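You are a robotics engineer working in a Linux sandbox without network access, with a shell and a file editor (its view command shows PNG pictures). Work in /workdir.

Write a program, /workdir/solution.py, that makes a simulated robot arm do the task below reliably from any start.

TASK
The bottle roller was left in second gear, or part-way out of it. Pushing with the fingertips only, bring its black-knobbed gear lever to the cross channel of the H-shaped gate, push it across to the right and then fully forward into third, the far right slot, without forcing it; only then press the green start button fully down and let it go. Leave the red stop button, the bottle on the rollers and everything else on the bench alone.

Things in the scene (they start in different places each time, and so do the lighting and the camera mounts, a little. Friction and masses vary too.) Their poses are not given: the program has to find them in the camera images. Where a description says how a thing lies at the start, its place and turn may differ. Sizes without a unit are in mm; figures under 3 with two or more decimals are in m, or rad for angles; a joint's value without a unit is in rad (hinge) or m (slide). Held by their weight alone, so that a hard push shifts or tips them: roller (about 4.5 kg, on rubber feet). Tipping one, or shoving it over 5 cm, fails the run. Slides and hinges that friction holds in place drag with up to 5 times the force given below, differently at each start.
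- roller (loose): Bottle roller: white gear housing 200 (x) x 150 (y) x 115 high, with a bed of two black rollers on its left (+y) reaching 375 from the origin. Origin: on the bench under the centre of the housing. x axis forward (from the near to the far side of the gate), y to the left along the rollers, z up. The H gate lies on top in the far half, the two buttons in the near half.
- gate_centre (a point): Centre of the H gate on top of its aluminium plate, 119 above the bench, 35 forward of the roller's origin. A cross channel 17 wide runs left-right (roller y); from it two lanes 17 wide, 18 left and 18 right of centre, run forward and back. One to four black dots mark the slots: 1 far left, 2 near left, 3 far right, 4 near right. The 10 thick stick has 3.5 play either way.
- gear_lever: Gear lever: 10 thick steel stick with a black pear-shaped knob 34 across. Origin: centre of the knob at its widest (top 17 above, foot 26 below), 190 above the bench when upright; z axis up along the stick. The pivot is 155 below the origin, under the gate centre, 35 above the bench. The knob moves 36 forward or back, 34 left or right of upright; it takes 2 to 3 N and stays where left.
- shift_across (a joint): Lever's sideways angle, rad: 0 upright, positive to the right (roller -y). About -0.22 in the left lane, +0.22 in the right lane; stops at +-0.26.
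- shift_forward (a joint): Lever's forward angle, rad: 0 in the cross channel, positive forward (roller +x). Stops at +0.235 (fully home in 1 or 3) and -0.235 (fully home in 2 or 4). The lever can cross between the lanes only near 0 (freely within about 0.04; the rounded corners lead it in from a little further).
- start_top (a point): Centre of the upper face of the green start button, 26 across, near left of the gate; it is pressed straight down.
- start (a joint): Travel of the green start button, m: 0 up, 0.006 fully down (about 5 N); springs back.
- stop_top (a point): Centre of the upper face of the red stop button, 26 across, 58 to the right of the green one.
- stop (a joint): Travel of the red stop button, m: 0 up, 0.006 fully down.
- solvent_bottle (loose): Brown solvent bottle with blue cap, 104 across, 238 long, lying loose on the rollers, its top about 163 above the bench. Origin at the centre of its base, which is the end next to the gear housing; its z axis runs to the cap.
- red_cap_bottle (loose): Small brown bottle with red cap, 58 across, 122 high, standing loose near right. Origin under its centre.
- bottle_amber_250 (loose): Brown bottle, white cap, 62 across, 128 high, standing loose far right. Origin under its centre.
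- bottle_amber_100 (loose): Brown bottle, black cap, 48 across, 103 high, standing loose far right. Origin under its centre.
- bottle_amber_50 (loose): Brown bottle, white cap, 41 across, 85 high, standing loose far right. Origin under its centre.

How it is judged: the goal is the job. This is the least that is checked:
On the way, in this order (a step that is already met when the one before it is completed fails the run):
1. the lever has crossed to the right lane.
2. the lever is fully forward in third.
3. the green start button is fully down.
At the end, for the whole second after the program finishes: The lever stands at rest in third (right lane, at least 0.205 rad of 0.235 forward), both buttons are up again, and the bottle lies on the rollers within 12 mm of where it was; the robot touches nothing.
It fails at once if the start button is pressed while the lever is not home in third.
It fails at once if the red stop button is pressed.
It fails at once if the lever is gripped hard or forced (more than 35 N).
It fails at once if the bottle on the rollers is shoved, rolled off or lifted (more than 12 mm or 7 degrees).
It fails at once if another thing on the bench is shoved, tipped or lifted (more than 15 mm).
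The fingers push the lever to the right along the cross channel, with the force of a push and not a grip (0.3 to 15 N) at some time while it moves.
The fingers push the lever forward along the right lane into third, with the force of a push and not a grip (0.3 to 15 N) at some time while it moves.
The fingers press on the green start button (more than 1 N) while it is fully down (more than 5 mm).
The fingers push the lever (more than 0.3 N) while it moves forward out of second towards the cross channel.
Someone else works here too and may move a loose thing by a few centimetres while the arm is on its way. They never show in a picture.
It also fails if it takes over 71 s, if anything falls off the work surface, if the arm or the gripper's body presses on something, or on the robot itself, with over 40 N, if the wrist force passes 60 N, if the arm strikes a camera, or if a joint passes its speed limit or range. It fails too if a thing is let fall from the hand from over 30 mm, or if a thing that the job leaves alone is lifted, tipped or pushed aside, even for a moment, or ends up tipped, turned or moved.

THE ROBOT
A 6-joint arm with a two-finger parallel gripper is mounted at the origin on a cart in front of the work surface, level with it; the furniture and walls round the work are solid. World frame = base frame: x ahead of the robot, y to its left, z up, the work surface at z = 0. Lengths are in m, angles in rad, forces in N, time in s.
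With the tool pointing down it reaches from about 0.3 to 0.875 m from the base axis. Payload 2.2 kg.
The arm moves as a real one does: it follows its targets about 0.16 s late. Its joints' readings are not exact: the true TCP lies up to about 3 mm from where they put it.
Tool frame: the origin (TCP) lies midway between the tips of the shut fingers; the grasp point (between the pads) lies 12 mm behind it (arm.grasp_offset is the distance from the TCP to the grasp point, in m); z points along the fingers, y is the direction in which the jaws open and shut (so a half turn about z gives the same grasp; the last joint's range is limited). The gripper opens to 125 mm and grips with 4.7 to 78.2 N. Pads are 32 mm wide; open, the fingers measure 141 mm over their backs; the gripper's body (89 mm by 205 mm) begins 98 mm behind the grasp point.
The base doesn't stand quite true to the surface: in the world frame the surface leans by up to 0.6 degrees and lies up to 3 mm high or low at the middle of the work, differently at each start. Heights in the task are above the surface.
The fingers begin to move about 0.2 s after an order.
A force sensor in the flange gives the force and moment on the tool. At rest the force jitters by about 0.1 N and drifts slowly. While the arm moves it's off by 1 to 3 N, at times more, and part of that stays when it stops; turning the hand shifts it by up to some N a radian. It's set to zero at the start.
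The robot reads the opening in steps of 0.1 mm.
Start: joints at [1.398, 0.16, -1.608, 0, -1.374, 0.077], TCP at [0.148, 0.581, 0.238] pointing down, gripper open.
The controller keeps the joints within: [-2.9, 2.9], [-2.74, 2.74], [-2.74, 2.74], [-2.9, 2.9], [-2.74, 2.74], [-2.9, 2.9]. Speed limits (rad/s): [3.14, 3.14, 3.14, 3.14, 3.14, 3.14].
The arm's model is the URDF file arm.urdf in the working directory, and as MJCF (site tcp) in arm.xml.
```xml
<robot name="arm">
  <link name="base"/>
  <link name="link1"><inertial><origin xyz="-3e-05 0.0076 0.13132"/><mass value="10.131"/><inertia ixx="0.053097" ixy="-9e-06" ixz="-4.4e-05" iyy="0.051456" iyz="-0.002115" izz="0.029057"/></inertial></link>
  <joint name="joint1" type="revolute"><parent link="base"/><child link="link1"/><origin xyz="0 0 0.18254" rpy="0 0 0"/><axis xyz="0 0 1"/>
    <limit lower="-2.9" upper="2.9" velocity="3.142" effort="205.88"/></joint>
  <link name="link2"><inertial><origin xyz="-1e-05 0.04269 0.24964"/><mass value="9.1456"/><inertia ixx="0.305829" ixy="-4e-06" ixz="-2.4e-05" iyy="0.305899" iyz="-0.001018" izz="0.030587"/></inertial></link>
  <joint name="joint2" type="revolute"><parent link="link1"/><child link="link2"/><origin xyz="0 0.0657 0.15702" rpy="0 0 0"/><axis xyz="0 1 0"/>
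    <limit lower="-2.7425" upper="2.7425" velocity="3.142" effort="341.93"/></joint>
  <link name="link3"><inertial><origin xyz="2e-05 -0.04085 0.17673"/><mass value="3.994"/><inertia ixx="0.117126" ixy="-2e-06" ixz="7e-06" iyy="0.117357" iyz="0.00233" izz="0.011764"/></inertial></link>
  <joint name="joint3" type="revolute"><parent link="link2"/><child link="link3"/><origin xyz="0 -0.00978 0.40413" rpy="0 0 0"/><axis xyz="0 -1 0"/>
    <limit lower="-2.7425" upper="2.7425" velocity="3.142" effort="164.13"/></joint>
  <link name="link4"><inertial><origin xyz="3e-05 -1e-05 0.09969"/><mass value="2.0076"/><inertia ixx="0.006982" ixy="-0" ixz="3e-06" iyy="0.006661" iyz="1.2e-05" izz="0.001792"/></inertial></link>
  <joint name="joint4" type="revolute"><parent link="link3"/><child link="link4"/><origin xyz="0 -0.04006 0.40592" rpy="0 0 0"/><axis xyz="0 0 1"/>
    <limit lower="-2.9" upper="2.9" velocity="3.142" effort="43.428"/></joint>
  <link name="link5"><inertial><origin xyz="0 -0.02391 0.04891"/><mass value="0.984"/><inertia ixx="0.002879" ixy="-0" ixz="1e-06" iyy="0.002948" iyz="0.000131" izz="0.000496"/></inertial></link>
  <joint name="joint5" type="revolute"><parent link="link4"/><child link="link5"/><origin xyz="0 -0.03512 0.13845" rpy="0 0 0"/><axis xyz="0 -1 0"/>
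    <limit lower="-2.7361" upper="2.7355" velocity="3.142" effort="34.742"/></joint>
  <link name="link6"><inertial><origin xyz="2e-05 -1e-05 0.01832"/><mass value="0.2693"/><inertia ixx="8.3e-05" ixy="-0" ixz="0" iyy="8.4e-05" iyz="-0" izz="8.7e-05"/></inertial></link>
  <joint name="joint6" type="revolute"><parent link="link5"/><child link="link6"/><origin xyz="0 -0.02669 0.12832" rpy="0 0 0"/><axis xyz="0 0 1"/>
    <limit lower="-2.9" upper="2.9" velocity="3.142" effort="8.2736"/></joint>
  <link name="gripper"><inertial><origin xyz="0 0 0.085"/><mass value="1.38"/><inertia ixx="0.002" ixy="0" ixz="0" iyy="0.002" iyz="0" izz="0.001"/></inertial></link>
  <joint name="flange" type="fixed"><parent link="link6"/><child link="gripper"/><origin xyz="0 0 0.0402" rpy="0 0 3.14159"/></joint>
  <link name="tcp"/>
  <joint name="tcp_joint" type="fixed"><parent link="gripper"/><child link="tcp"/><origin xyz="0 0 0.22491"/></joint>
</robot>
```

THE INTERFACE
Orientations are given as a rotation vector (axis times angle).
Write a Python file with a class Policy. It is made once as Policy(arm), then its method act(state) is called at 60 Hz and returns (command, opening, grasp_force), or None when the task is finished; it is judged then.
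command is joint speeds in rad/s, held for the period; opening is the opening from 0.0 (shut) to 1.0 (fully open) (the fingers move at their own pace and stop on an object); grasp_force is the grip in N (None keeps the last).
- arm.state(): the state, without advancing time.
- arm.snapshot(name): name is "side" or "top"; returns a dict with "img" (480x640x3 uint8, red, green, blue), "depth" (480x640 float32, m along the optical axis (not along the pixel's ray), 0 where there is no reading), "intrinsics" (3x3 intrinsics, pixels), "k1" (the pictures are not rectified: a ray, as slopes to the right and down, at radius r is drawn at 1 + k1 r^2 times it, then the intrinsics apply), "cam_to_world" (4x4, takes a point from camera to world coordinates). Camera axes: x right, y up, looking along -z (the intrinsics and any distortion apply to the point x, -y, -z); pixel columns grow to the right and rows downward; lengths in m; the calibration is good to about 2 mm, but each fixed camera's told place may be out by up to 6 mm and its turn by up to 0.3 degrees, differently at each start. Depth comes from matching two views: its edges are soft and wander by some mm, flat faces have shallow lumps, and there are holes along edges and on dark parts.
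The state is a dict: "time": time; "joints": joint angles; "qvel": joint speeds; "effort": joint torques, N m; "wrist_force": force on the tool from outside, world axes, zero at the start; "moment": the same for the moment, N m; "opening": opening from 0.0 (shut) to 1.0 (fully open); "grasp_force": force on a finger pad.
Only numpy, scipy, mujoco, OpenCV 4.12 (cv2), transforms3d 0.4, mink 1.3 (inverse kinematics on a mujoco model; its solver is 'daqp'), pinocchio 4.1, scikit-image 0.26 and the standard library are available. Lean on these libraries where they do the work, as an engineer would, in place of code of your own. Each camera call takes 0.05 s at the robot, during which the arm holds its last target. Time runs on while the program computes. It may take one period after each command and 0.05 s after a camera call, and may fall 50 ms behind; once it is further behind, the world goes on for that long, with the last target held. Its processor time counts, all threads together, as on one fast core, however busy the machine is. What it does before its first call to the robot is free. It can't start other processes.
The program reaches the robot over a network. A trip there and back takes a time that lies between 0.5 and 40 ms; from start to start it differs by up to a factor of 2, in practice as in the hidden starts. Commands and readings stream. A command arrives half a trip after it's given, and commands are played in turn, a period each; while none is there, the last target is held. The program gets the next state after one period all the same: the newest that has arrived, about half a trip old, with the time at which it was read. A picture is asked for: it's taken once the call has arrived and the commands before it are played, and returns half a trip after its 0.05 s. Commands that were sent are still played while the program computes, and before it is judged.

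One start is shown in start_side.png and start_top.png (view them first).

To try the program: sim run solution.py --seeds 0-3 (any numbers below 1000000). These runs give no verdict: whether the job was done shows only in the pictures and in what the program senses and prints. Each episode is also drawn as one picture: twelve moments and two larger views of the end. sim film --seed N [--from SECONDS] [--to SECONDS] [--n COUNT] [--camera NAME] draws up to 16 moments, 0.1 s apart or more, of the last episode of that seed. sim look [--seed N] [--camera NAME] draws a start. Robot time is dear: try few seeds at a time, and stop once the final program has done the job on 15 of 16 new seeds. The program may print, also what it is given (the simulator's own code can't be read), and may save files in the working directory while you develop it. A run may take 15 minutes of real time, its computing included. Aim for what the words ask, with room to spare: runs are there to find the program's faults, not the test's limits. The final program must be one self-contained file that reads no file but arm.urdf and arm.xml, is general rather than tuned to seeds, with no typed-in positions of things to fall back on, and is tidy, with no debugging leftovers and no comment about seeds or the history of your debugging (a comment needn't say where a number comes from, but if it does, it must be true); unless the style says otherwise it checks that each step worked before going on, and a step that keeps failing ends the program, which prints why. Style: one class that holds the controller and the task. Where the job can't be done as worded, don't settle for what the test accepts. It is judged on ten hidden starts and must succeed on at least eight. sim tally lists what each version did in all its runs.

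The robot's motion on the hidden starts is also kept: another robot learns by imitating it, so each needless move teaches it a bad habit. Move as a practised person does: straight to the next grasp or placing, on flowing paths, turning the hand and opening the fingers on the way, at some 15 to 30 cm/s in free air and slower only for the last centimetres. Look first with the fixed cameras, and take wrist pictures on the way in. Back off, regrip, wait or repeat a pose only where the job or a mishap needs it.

View /workdir/start_side.png

View /workdir/start_top.png

```bash
cd /workdir; ls -la; cat arm.xml; sim --help; sim run --help; sim look --help; nproc
```

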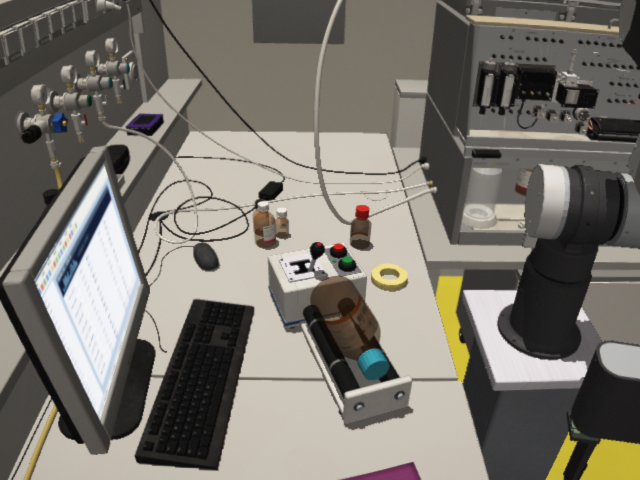

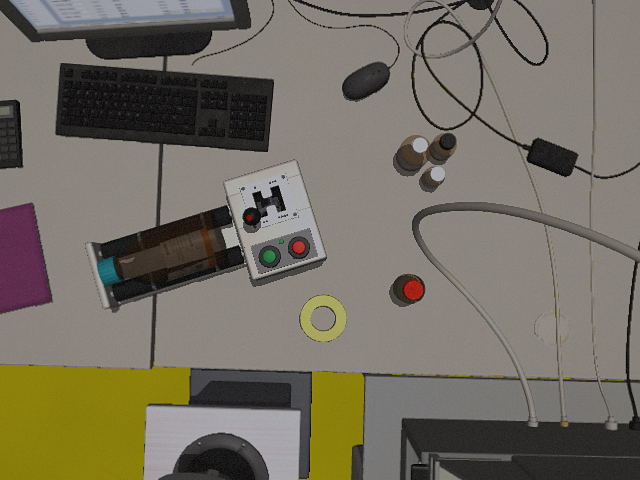

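```text
total 916
drwxr-xr-x  3 agent agent   4096 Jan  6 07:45 .
drwxr-xr-x 23 root  root    4096 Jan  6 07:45 ..
-rw-r--r--  1 agent agent   3061 Jan  1  1970 arm.urdf
-rw-r--r--  1 agent agent   2096 Jan  1  1970 arm.xml
drwxr-xr-x  2 agent agent   4096 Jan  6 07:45 pics
-rw-r--r--  1 agent agent 415026 Jan  1  1970 start_side.png
-rw-r--r--  1 agent agent 499537 Jan  1  1970 start_top.png
<mujoco model="arm">
  <compiler angle="radian" eulerseq="XYZ"/>
  <worldbody>
    <body name="link1" pos="0 0 0.18254" euler="0 0 0">
      <joint name="joint1" axis="0 0 1" range="-2.9 2.9" armature="5.01"/>
      <inertial pos="-3e-05 0.0076 0.13132" mass="10.131" fullinertia="0.053097 0.051456 0.029057 -9e-06 -4.4e-05 -0.002115"/>
      <body name="link2" pos="0 0.0657 0.15702" euler="0 0 0">
        <joint name="joint2" axis="0 1 0" range="-2.7425 2.7425" armature="8.65"/>
        <inertial pos="-1e-05 0.04269 0.24964" mass="9.1456" fullinertia="0.305829 0.305899 0.030587 -4e-06 -2.4e-05 -0.001018"/>
        <body name="link3" pos="0 -0.00978 0.40413" euler="0 0 0">
          <joint name="joint3" axis="0 -1 0" range="-2.7425 2.7425" armature="2.92"/>
          <inertial pos="2e-05 -0.04085 0.17673" mass="3.994" fullinertia="0.117126 0.117357 0.011764 -2e-06 7e-06 0.00233"/>
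          <body name="link4" pos="0 -0.04006 0.40592" euler="0 0 0">
            <joint name="joint4" axis="0 0 1" range="-2.9 2.9" armature="0.319"/>
            <inertial pos="3e-05 -1e-05 0.09969" mass="2.0076" fullinertia="0.006982 0.006661 0.001792 -0 3e-06 1.2e-05"/>
            <body name="link5" pos="0 -0.03512 0.13845" euler="0 0 0">
              <joint name="joint5" axis="0 -1 0" range="-2.7361 2.7355" armature="0.213"/>
              <inertial pos="0 -0.02391 0.04891" mass="0.984" fullinertia="0.002879 0.002948 0.000496 -0 1e-06 0.000131"/>
              <body name="link6" pos="0 -0.02669 0.12832" euler="0 0 0">
                <joint name="joint6" axis="0 0 1" range="-2.9 2.9" armature="0.0207"/>
                <inertial pos="2e-05 -1e-05 0.01832" mass="0.2693" fullinertia="8.3e-05 8.4e-05 8.7e-05 -0 0 -0"/>
                <body name="gripper" pos="0 0 0.0402" euler="0 0 3.14159">
                  <inertial pos="0 0 0.085" mass="1.38" diaginertia="0.002 0.002 0.001"/>
                  <site name="tcp" pos="0 0 0.22491"/>
                </body>
              </body>
            </body>
          </body>
        </body>
      </body>
    </body>
  </worldbody>
</mujoco>usage: sim [-h] {run,look,film,tally} ...

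positional arguments:
  {run,look,film,tally}

options:
  -h, --help            show this help message and exit
usage: sim run [-h] [--seeds SEEDS] [--film] program

positional arguments:
  program

options:
  -h, --help     show this help message and exit
  --seeds SEEDS
  --film
usage: sim look [-h] [--seed SEED] [--camera CAMERA]

options:
  -h, --help       show this help message and exit
  --seed SEED
  --camera CAMERA
4
```

```bash
cd /workdir; mkdir -p data; cat > grab.py <<'E'
import numpy as np, pickle, time, os
class Policy:
    def __init__(s, arm):
        s.arm=arm
        print([a for a in dir(arm) if not a.startswith('_')], arm.grasp_offset)
    def act(s, st):
        d={n:s.arm.snapshot(n) for n in('top','side')}
        d['top2']=s.arm.snapshot('top')
        d['st']=st
        n=len(os.listdir('/workdir/data'))
        pickle.dump(d,open('/workdir/data/%d.pkl'%time.time_ns(),'wb'))
        print(st, d['top']['cam_to_world'], d['top']['intrinsics'], d['top']['k1'], d['side']['cam_to_world'],d['side']['intrinsics'], d['side']['k1'])
        return None
E
sim run grab.py --seeds 0-0; ls data pics; sim tally
```

```text
seed 0: ran (1.46 s)
  peaks (forces smoothed over 0.04 s; joint_speed as a share of its limit): {'wrist_N': 0.12, 'joint_speed': 0.0}
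  printed:
    ['Unreachable', 'grasp_offset', 'snapshot', 'state'] 0.0115
    {'time': 0.0, 'joints': array([ 1.39772612,  0.16012222, -1.61806321,  0.0024746 , -1.37336365,
            0.07666243]), 'qvel': array([ 0.00156384, -0.00046686, -0.00392877, -0.00126731, -0.00262739,
           -0.00028493]), 'effort': array([ 2.85842156e-02, -4.41706060e+01,  3.01448545e+01, -1.87962093e+00,
           -1.87662789e-01,  1.28841402e-02]), 'wrist_force': array([0., 0., 0.]), 'moment': array([-7.57930361e-05, -1.06643223e-03,  6.45095948e-04]), 'grasp_force': 0.0, 'opening': 0.9996241202815098} [[ 0.00269048  0.99871417 -0.05062386  0.45455533]
     [-0.99998799  0.00247969 -0.00422636 -0.18515538]
     [-0.0040954   0.05063462  0.99870885  1.44518375]
     [ 0.          0.          0.          1.        ]] [[706.33459025   0.         315.53612884]
     [  0.         706.33459025 227.5306798 ]
     [  0.           0.           1.        ]] -0.03311458408591948 [[-0.99971621 -0.02043883  0.01223711  0.51830096]
     [ 0.02137128 -0.54254919  0.83975213  0.90789695]
     [-0.01052432  0.83977535  0.54283202  0.85372528]
     [ 0.          0.          0.          1.        ]] [[532.20756647   0.         321.640569  ]
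     [  0.         532.20756647 238.46849653]
     [  0.           0.           1.        ]] -0.13825222619033298
1 run
data:
1799221614636493557.pkl

pics:
version 1, grab.py: 1 runs, on seeds 0; peak wrist force 0 N, highest fall 0 mm, largest shift of a thing to be left alone 0 mm
The program as it stands hasn't run.
```

```bash
cd /workdir; sim run grab.py --seeds 1-11 | grep -v '^  \s' ; ls data pics . ; cat > v.py <<'E'
import pickle,glob,numpy as np,cv2
F=sorted(glob.glob('data/*.pkl'))
D=[pickle.load(open(f,'rb')) for f in F]
im=[d['top']['img'][:,:,::-1] for d in D]
cv2.imwrite('m.png',np.vstack([np.hstack(im[i:i+3]) for i in range(0,12,3)]))
im=[d['side']['img'][:,:,::-1] for d in D]
cv2.imwrite('m2.png',np.vstack([np.hstack(im[i:i+3]) for i in range(0,12,3)]))
E
python3 v.py
```

View /workdir/m.png

View /workdir/m2.png

```text
seed 1: ran (1.46 s)
  peaks (forces smoothed over 0.04 s; joint_speed as a share of its limit): {'wrist_N': 0.12, 'joint_speed': 0.0}
  printed:
seed 2: ran (1.46 s)
  peaks (forces smoothed over 0.04 s; joint_speed as a share of its limit): {'wrist_N': 0.15, 'joint_speed': 0.0}
  printed:
seed 3: ran (1.46 s)
  peaks (forces smoothed over 0.04 s; joint_speed as a share of its limit): {'wrist_N': 0.14, 'joint_speed': 0.0}
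  printed:
seed 4: ran (1.46 s)
  peaks (forces smoothed over 0.04 s; joint_speed as a share of its limit): {'wrist_N': 0.16, 'joint_speed': 0.0}
  printed:
seed 5: ran (1.46 s)
  peaks (forces smoothed over 0.04 s; joint_speed as a share of its limit): {'wrist_N': 0.83, 'joint_speed': 0.0}
  printed:
seed 6: ran (1.46 s)
  peaks (forces smoothed over 0.04 s; joint_speed as a share of its limit): {'wrist_N': 0.8, 'joint_speed': 0.0}
  printed:
seed 7: ran (1.46 s)
  peaks (forces smoothed over 0.04 s; joint_speed as a share of its limit): {'wrist_N': 0.82, 'joint_speed': 0.0}
  printed:
seed 8: ran (1.46 s)
  peaks (forces smoothed over 0.04 s; joint_speed as a share of its limit): {'wrist_N': 0.15, 'joint_speed': 0.0}
  printed:
seed 9: ran (1.46 s)
  peaks (forces smoothed over 0.04 s; joint_speed as a share of its limit): {'wrist_N': 0.81, 'joint_speed': 0.0}
  printed:
seed 10: ran (1.46 s)
  peaks (forces smoothed over 0.04 s; joint_speed as a share of its limit): {'wrist_N': 0.16, 'joint_speed': 0.0}
  printed:
seed 11: ran (1.46 s)
  peaks (forces smoothed over 0.04 s; joint_speed as a share of its limit): {'wrist_N': 0.11, 'joint_speed': 0.0}
  printed:
11 run
.:
arm.urdf
arm.xml
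data
grab.py
pics
start_side.png
start_top.png

data:
1799221614636493557.pkl
1799221637500692101.pkl
1799221637500929371.pkl
1799221638300653213.pkl
1799221638692715103.pkl
1799221643249715523.pkl
1799221643295861616.pkl
1799221644046800923.pkl
1799221644355198613.pkl
1799221647708680682.pkl
1799221648796471510.pkl
1799221649257621580.pkl

pics:
```

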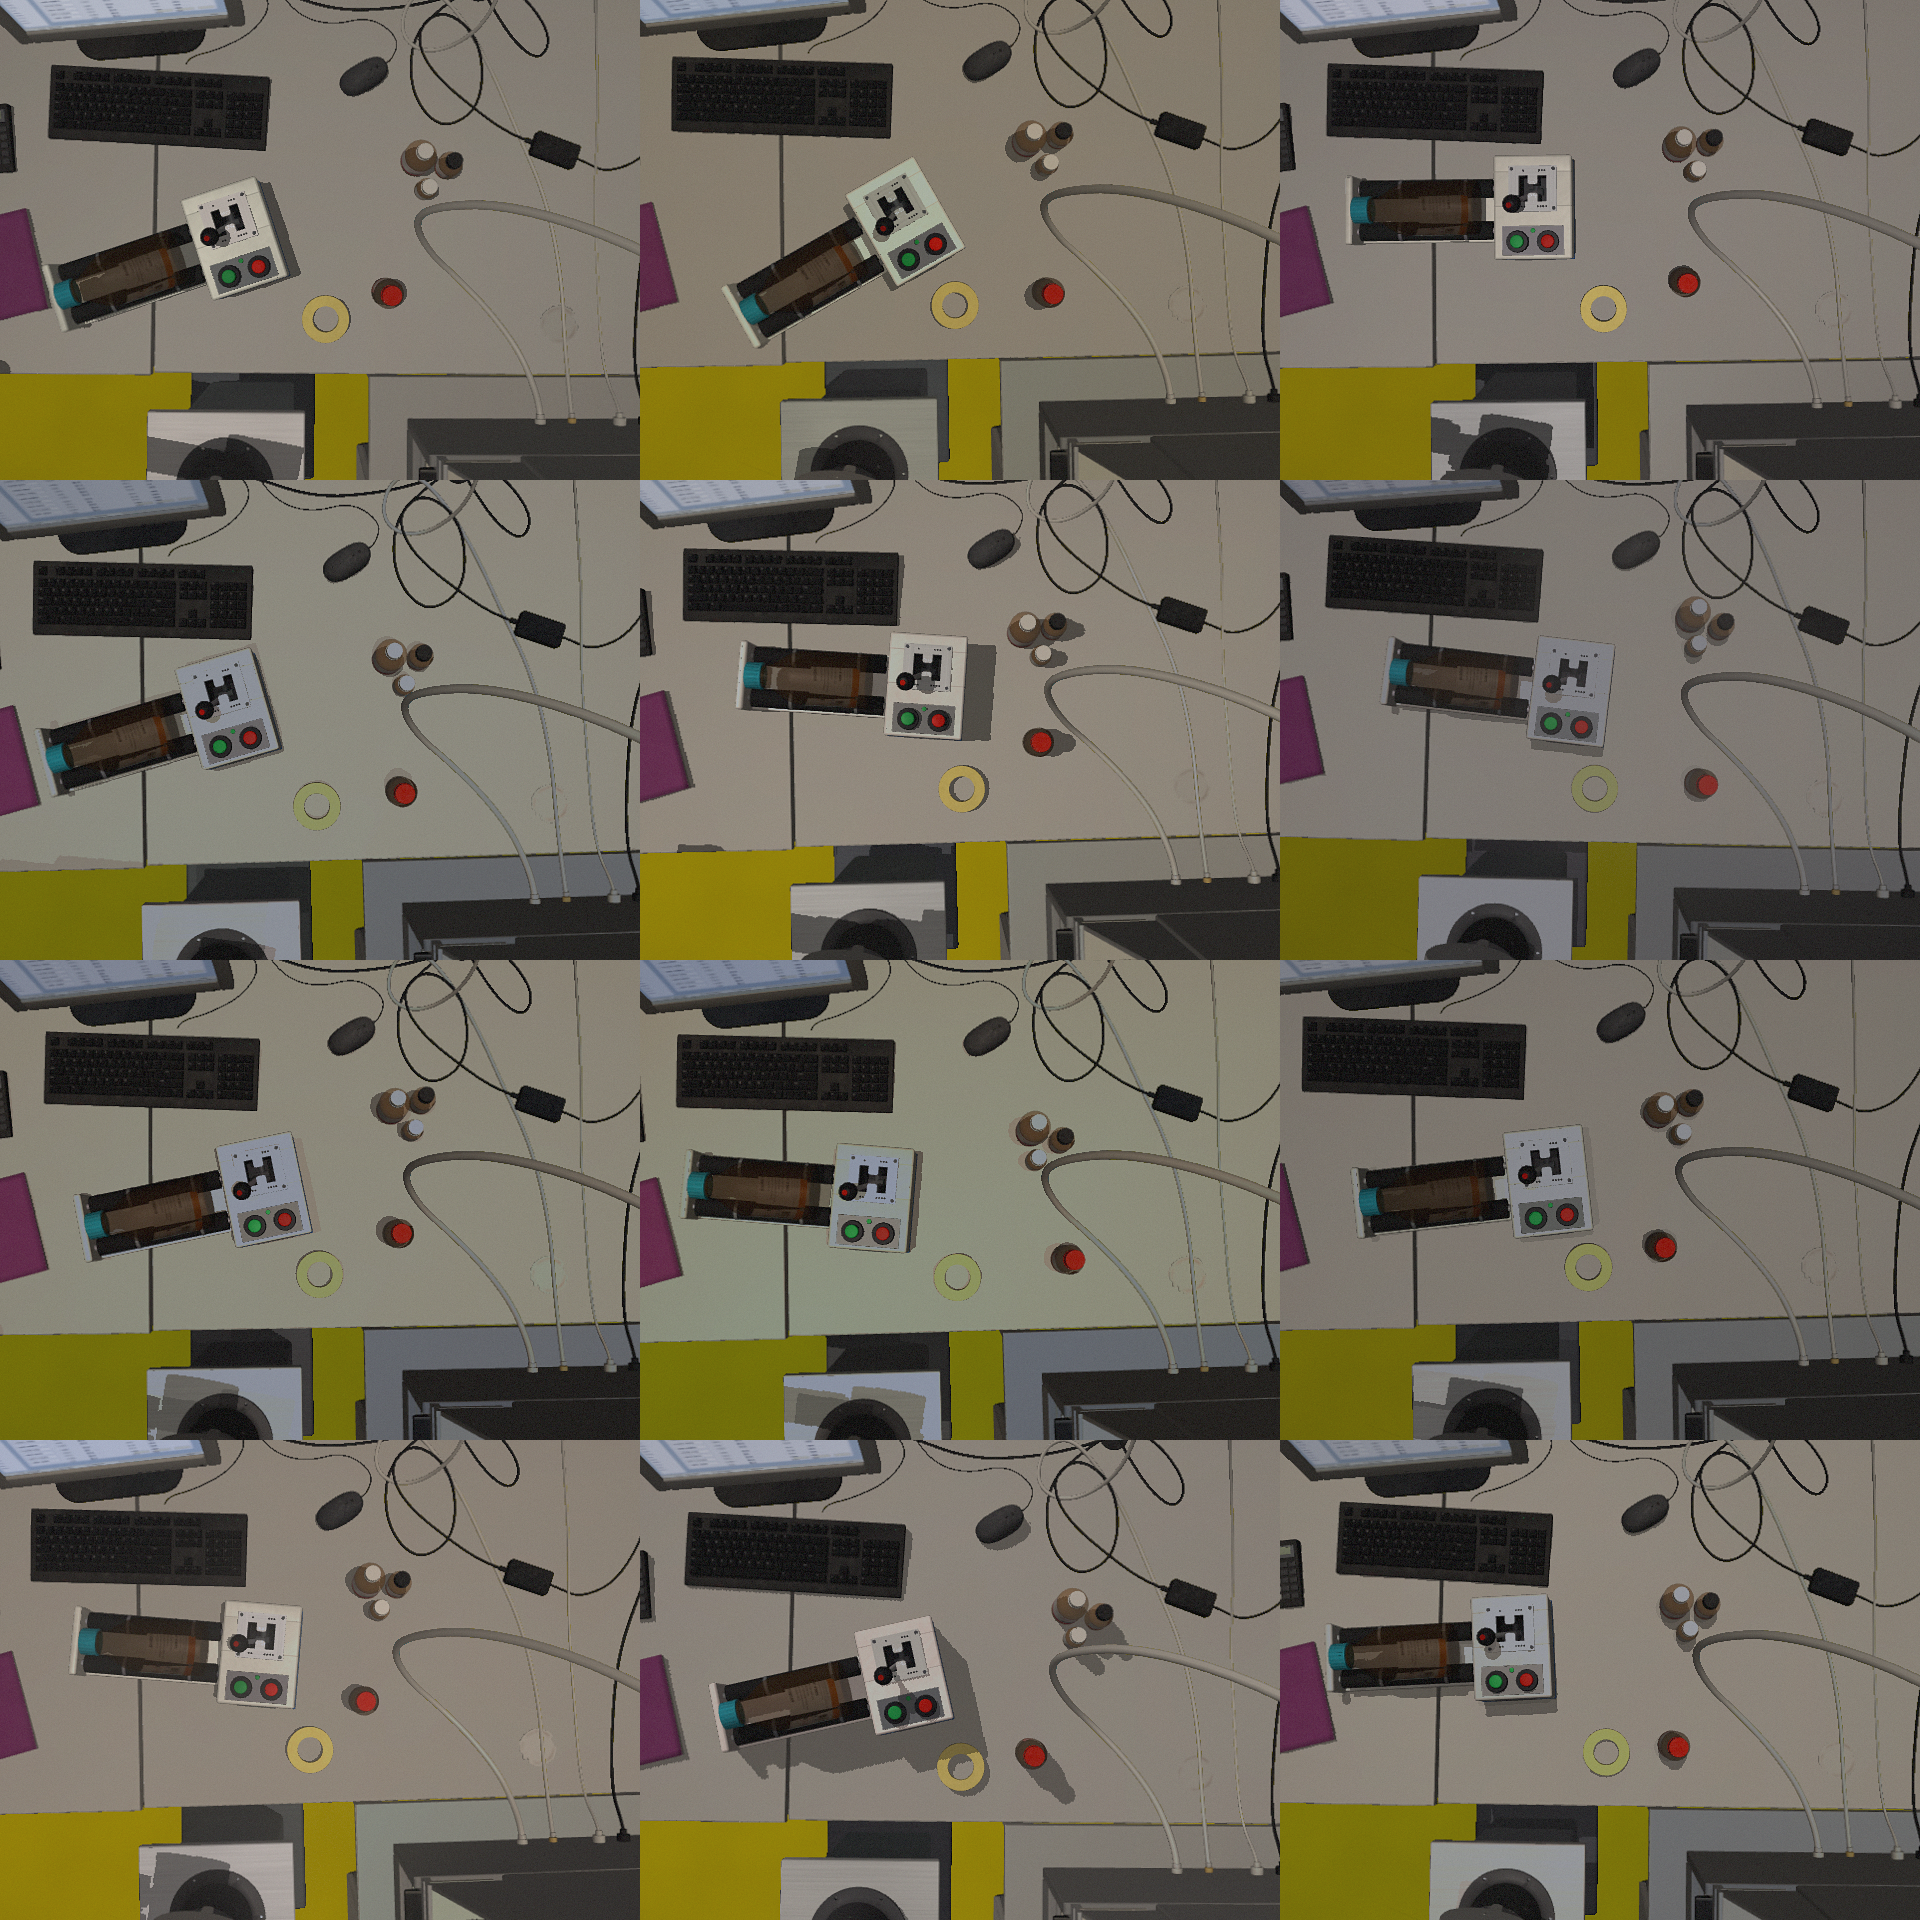

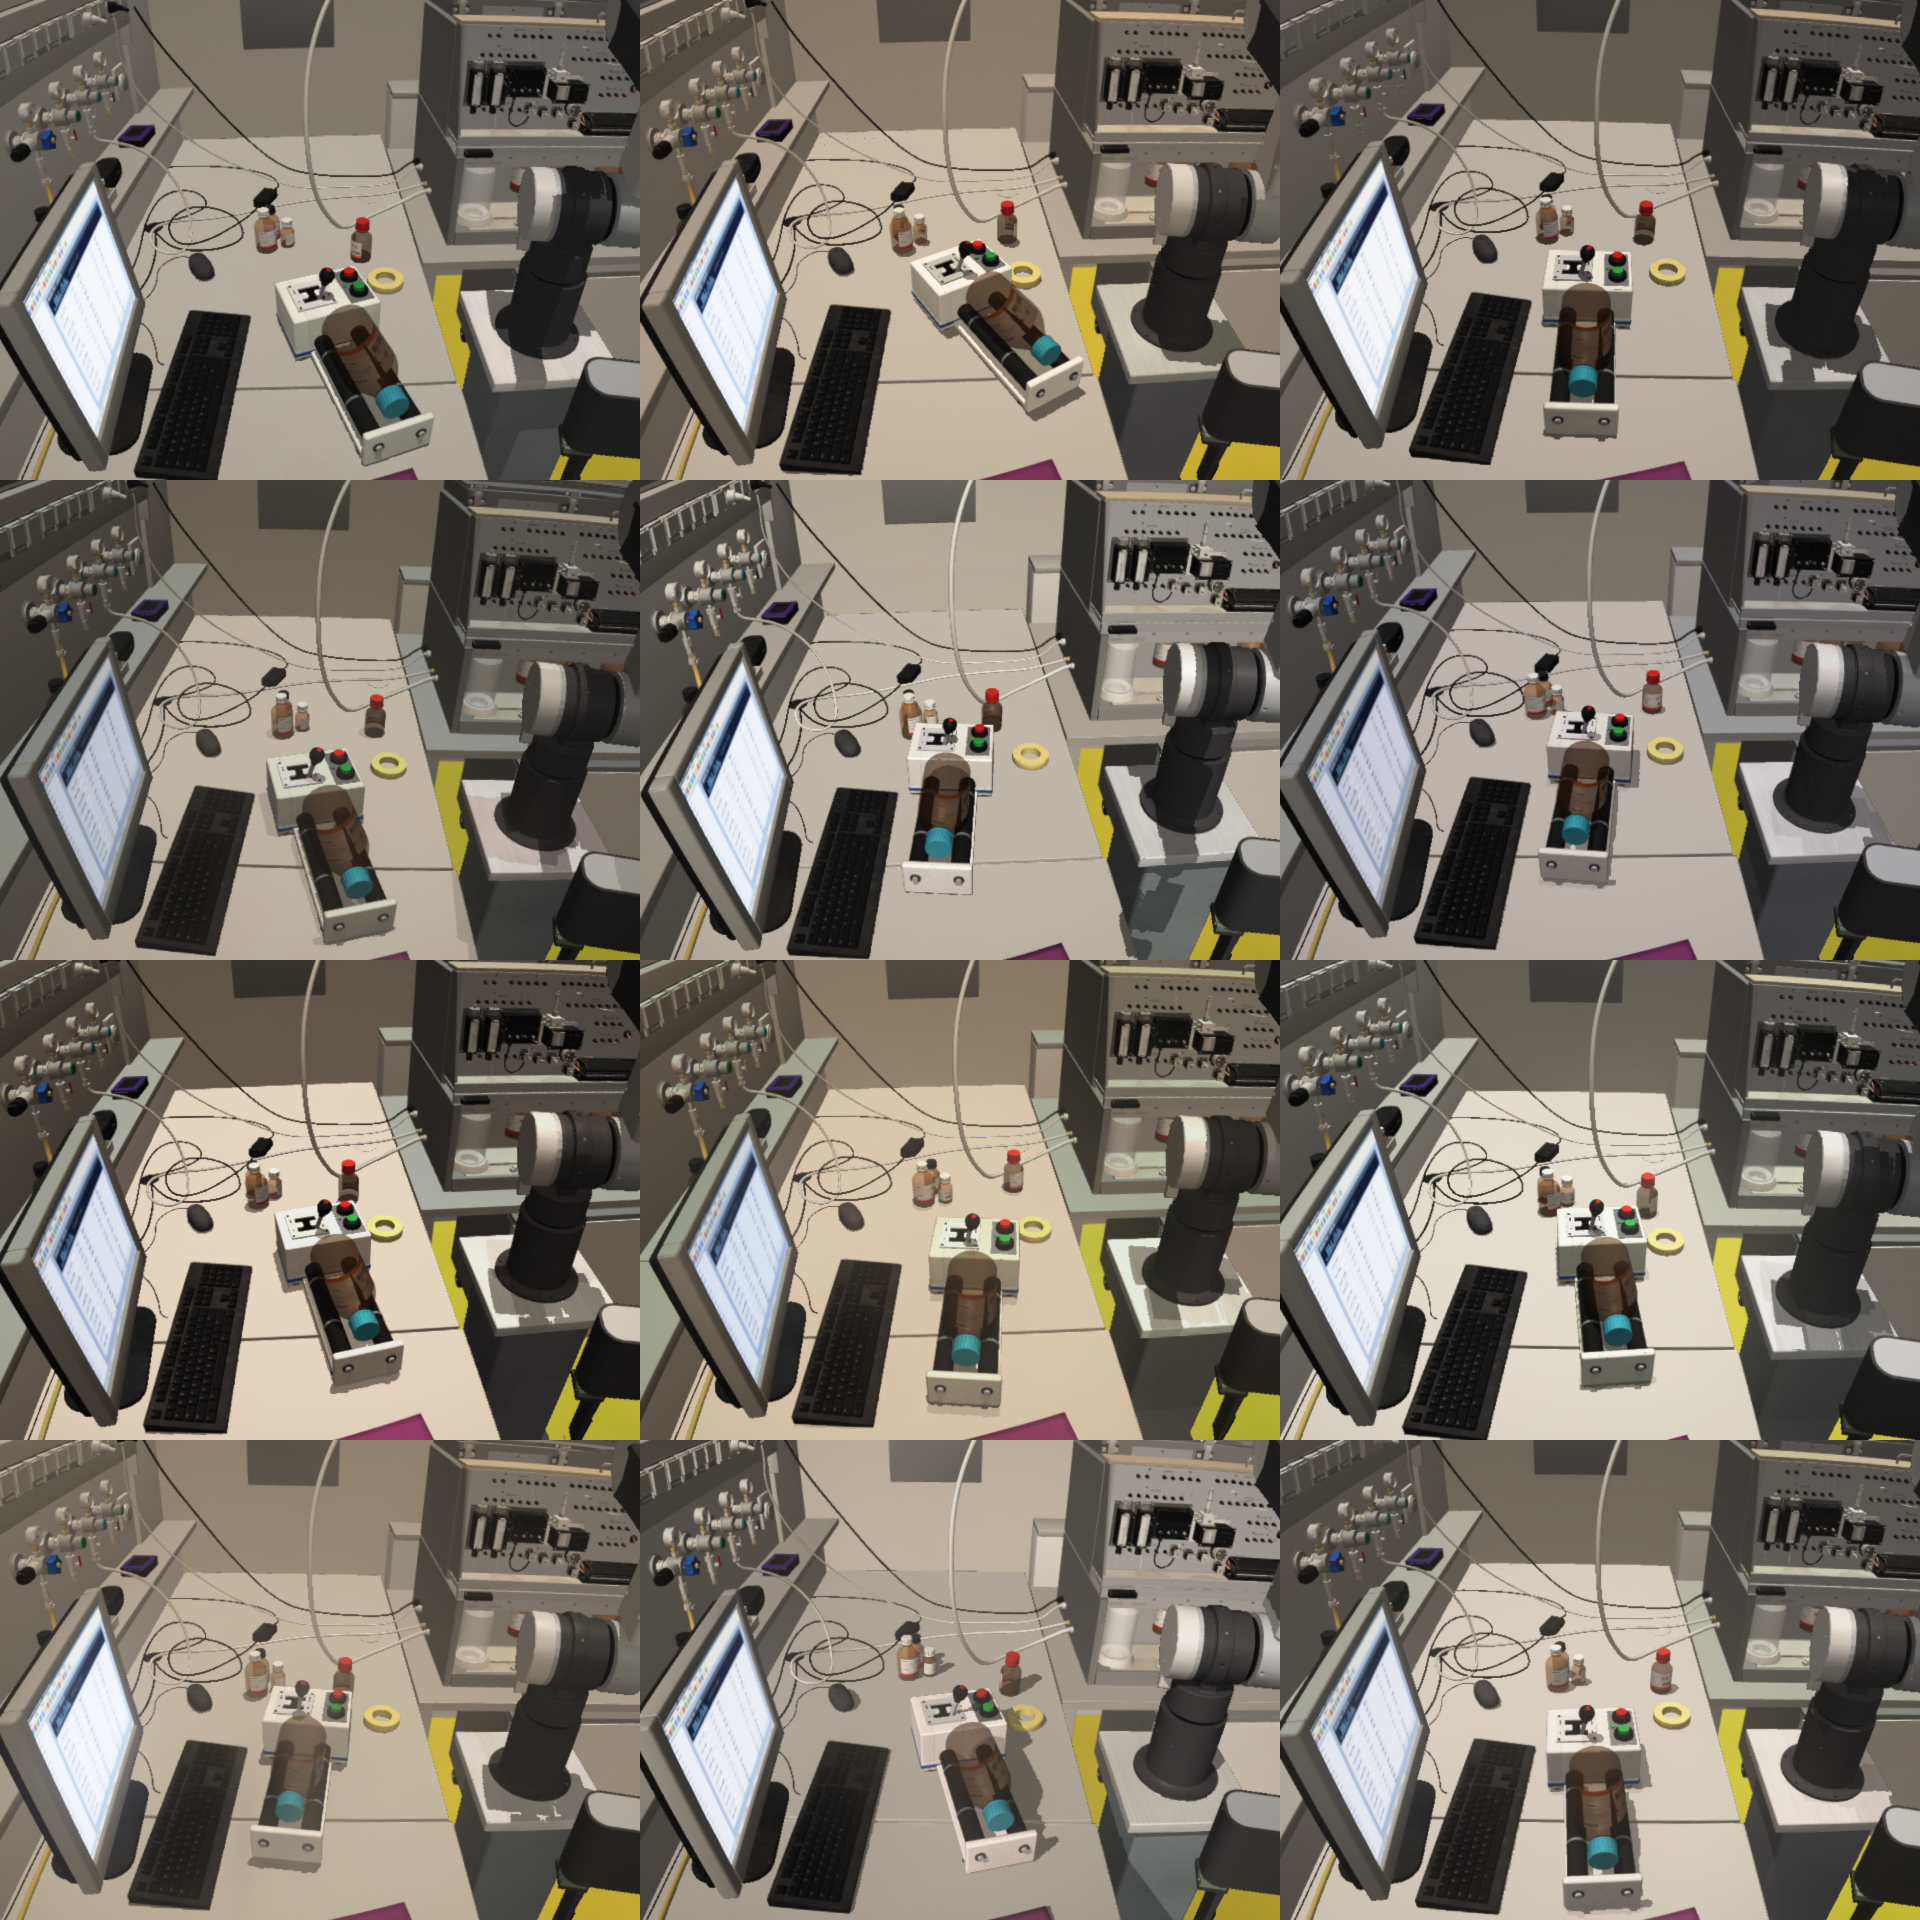

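```bash
cd /workdir; cat > v2.py <<'E'
import pickle,glob,numpy as np,cv2
F=sorted(glob.glob('data/*.pkl'))
D=[pickle.load(open(f,'rb')) for f in F]
def cloud(s):
    K=s['intrinsics'];v,u=np.mgrid[:480,:640]
    x=(u-K[0,2])/K[0,0];y=(v-K[1,2])/K[1,1];a,b=x,y
    for _ in range(8):
        f=1+s['k1']*(a*a+b*b);a,b=x/f,y/f
    d=s['depth'];T=s['cam_to_world']
    return np.stack([a*d,-b*d,-d],-1)@T[:3,:3].T+T[:3,3]
if __name__=='__main__':
  rows=[]
  for i in (0,5,9,10):
    r=[]
    for n in('top','side'):
        s=D[i][n];im=s['img'].astype(int)
        g=(im[...,1]-np.maximum(im[...,0],im[...,2])>25)&(im[...,1]>1.4*im[...,2])
        v,u=np.nonzero(g);cu,cv=int(np.median(u)),int(np.median(v))
        if n=='top':sl=np.s_[cv-100:cv+30,cu-55:cu+75]
        else: sl=np.s_[cv-65:cv+65,cu-95:cu+35]
        z=cloud(s)[...,2];zc=cv2.applyColorMap(np.clip((z-.09)/.13*255,0,255).astype(np.uint8),cv2.COLORMAP_TURBO);zc[s['depth']==0]=0
        r+=[cv2.resize(x[sl],None,fx=4,fy=4,interpolation=cv2.INTER_NEAREST) for x in(s['img'][...,::-1],zc)]
    rows.append(np.hstack(r))
  cv2.imwrite('m.png',np.vstack(rows))
E
python3 v2.py
```

View /workdir/m.png

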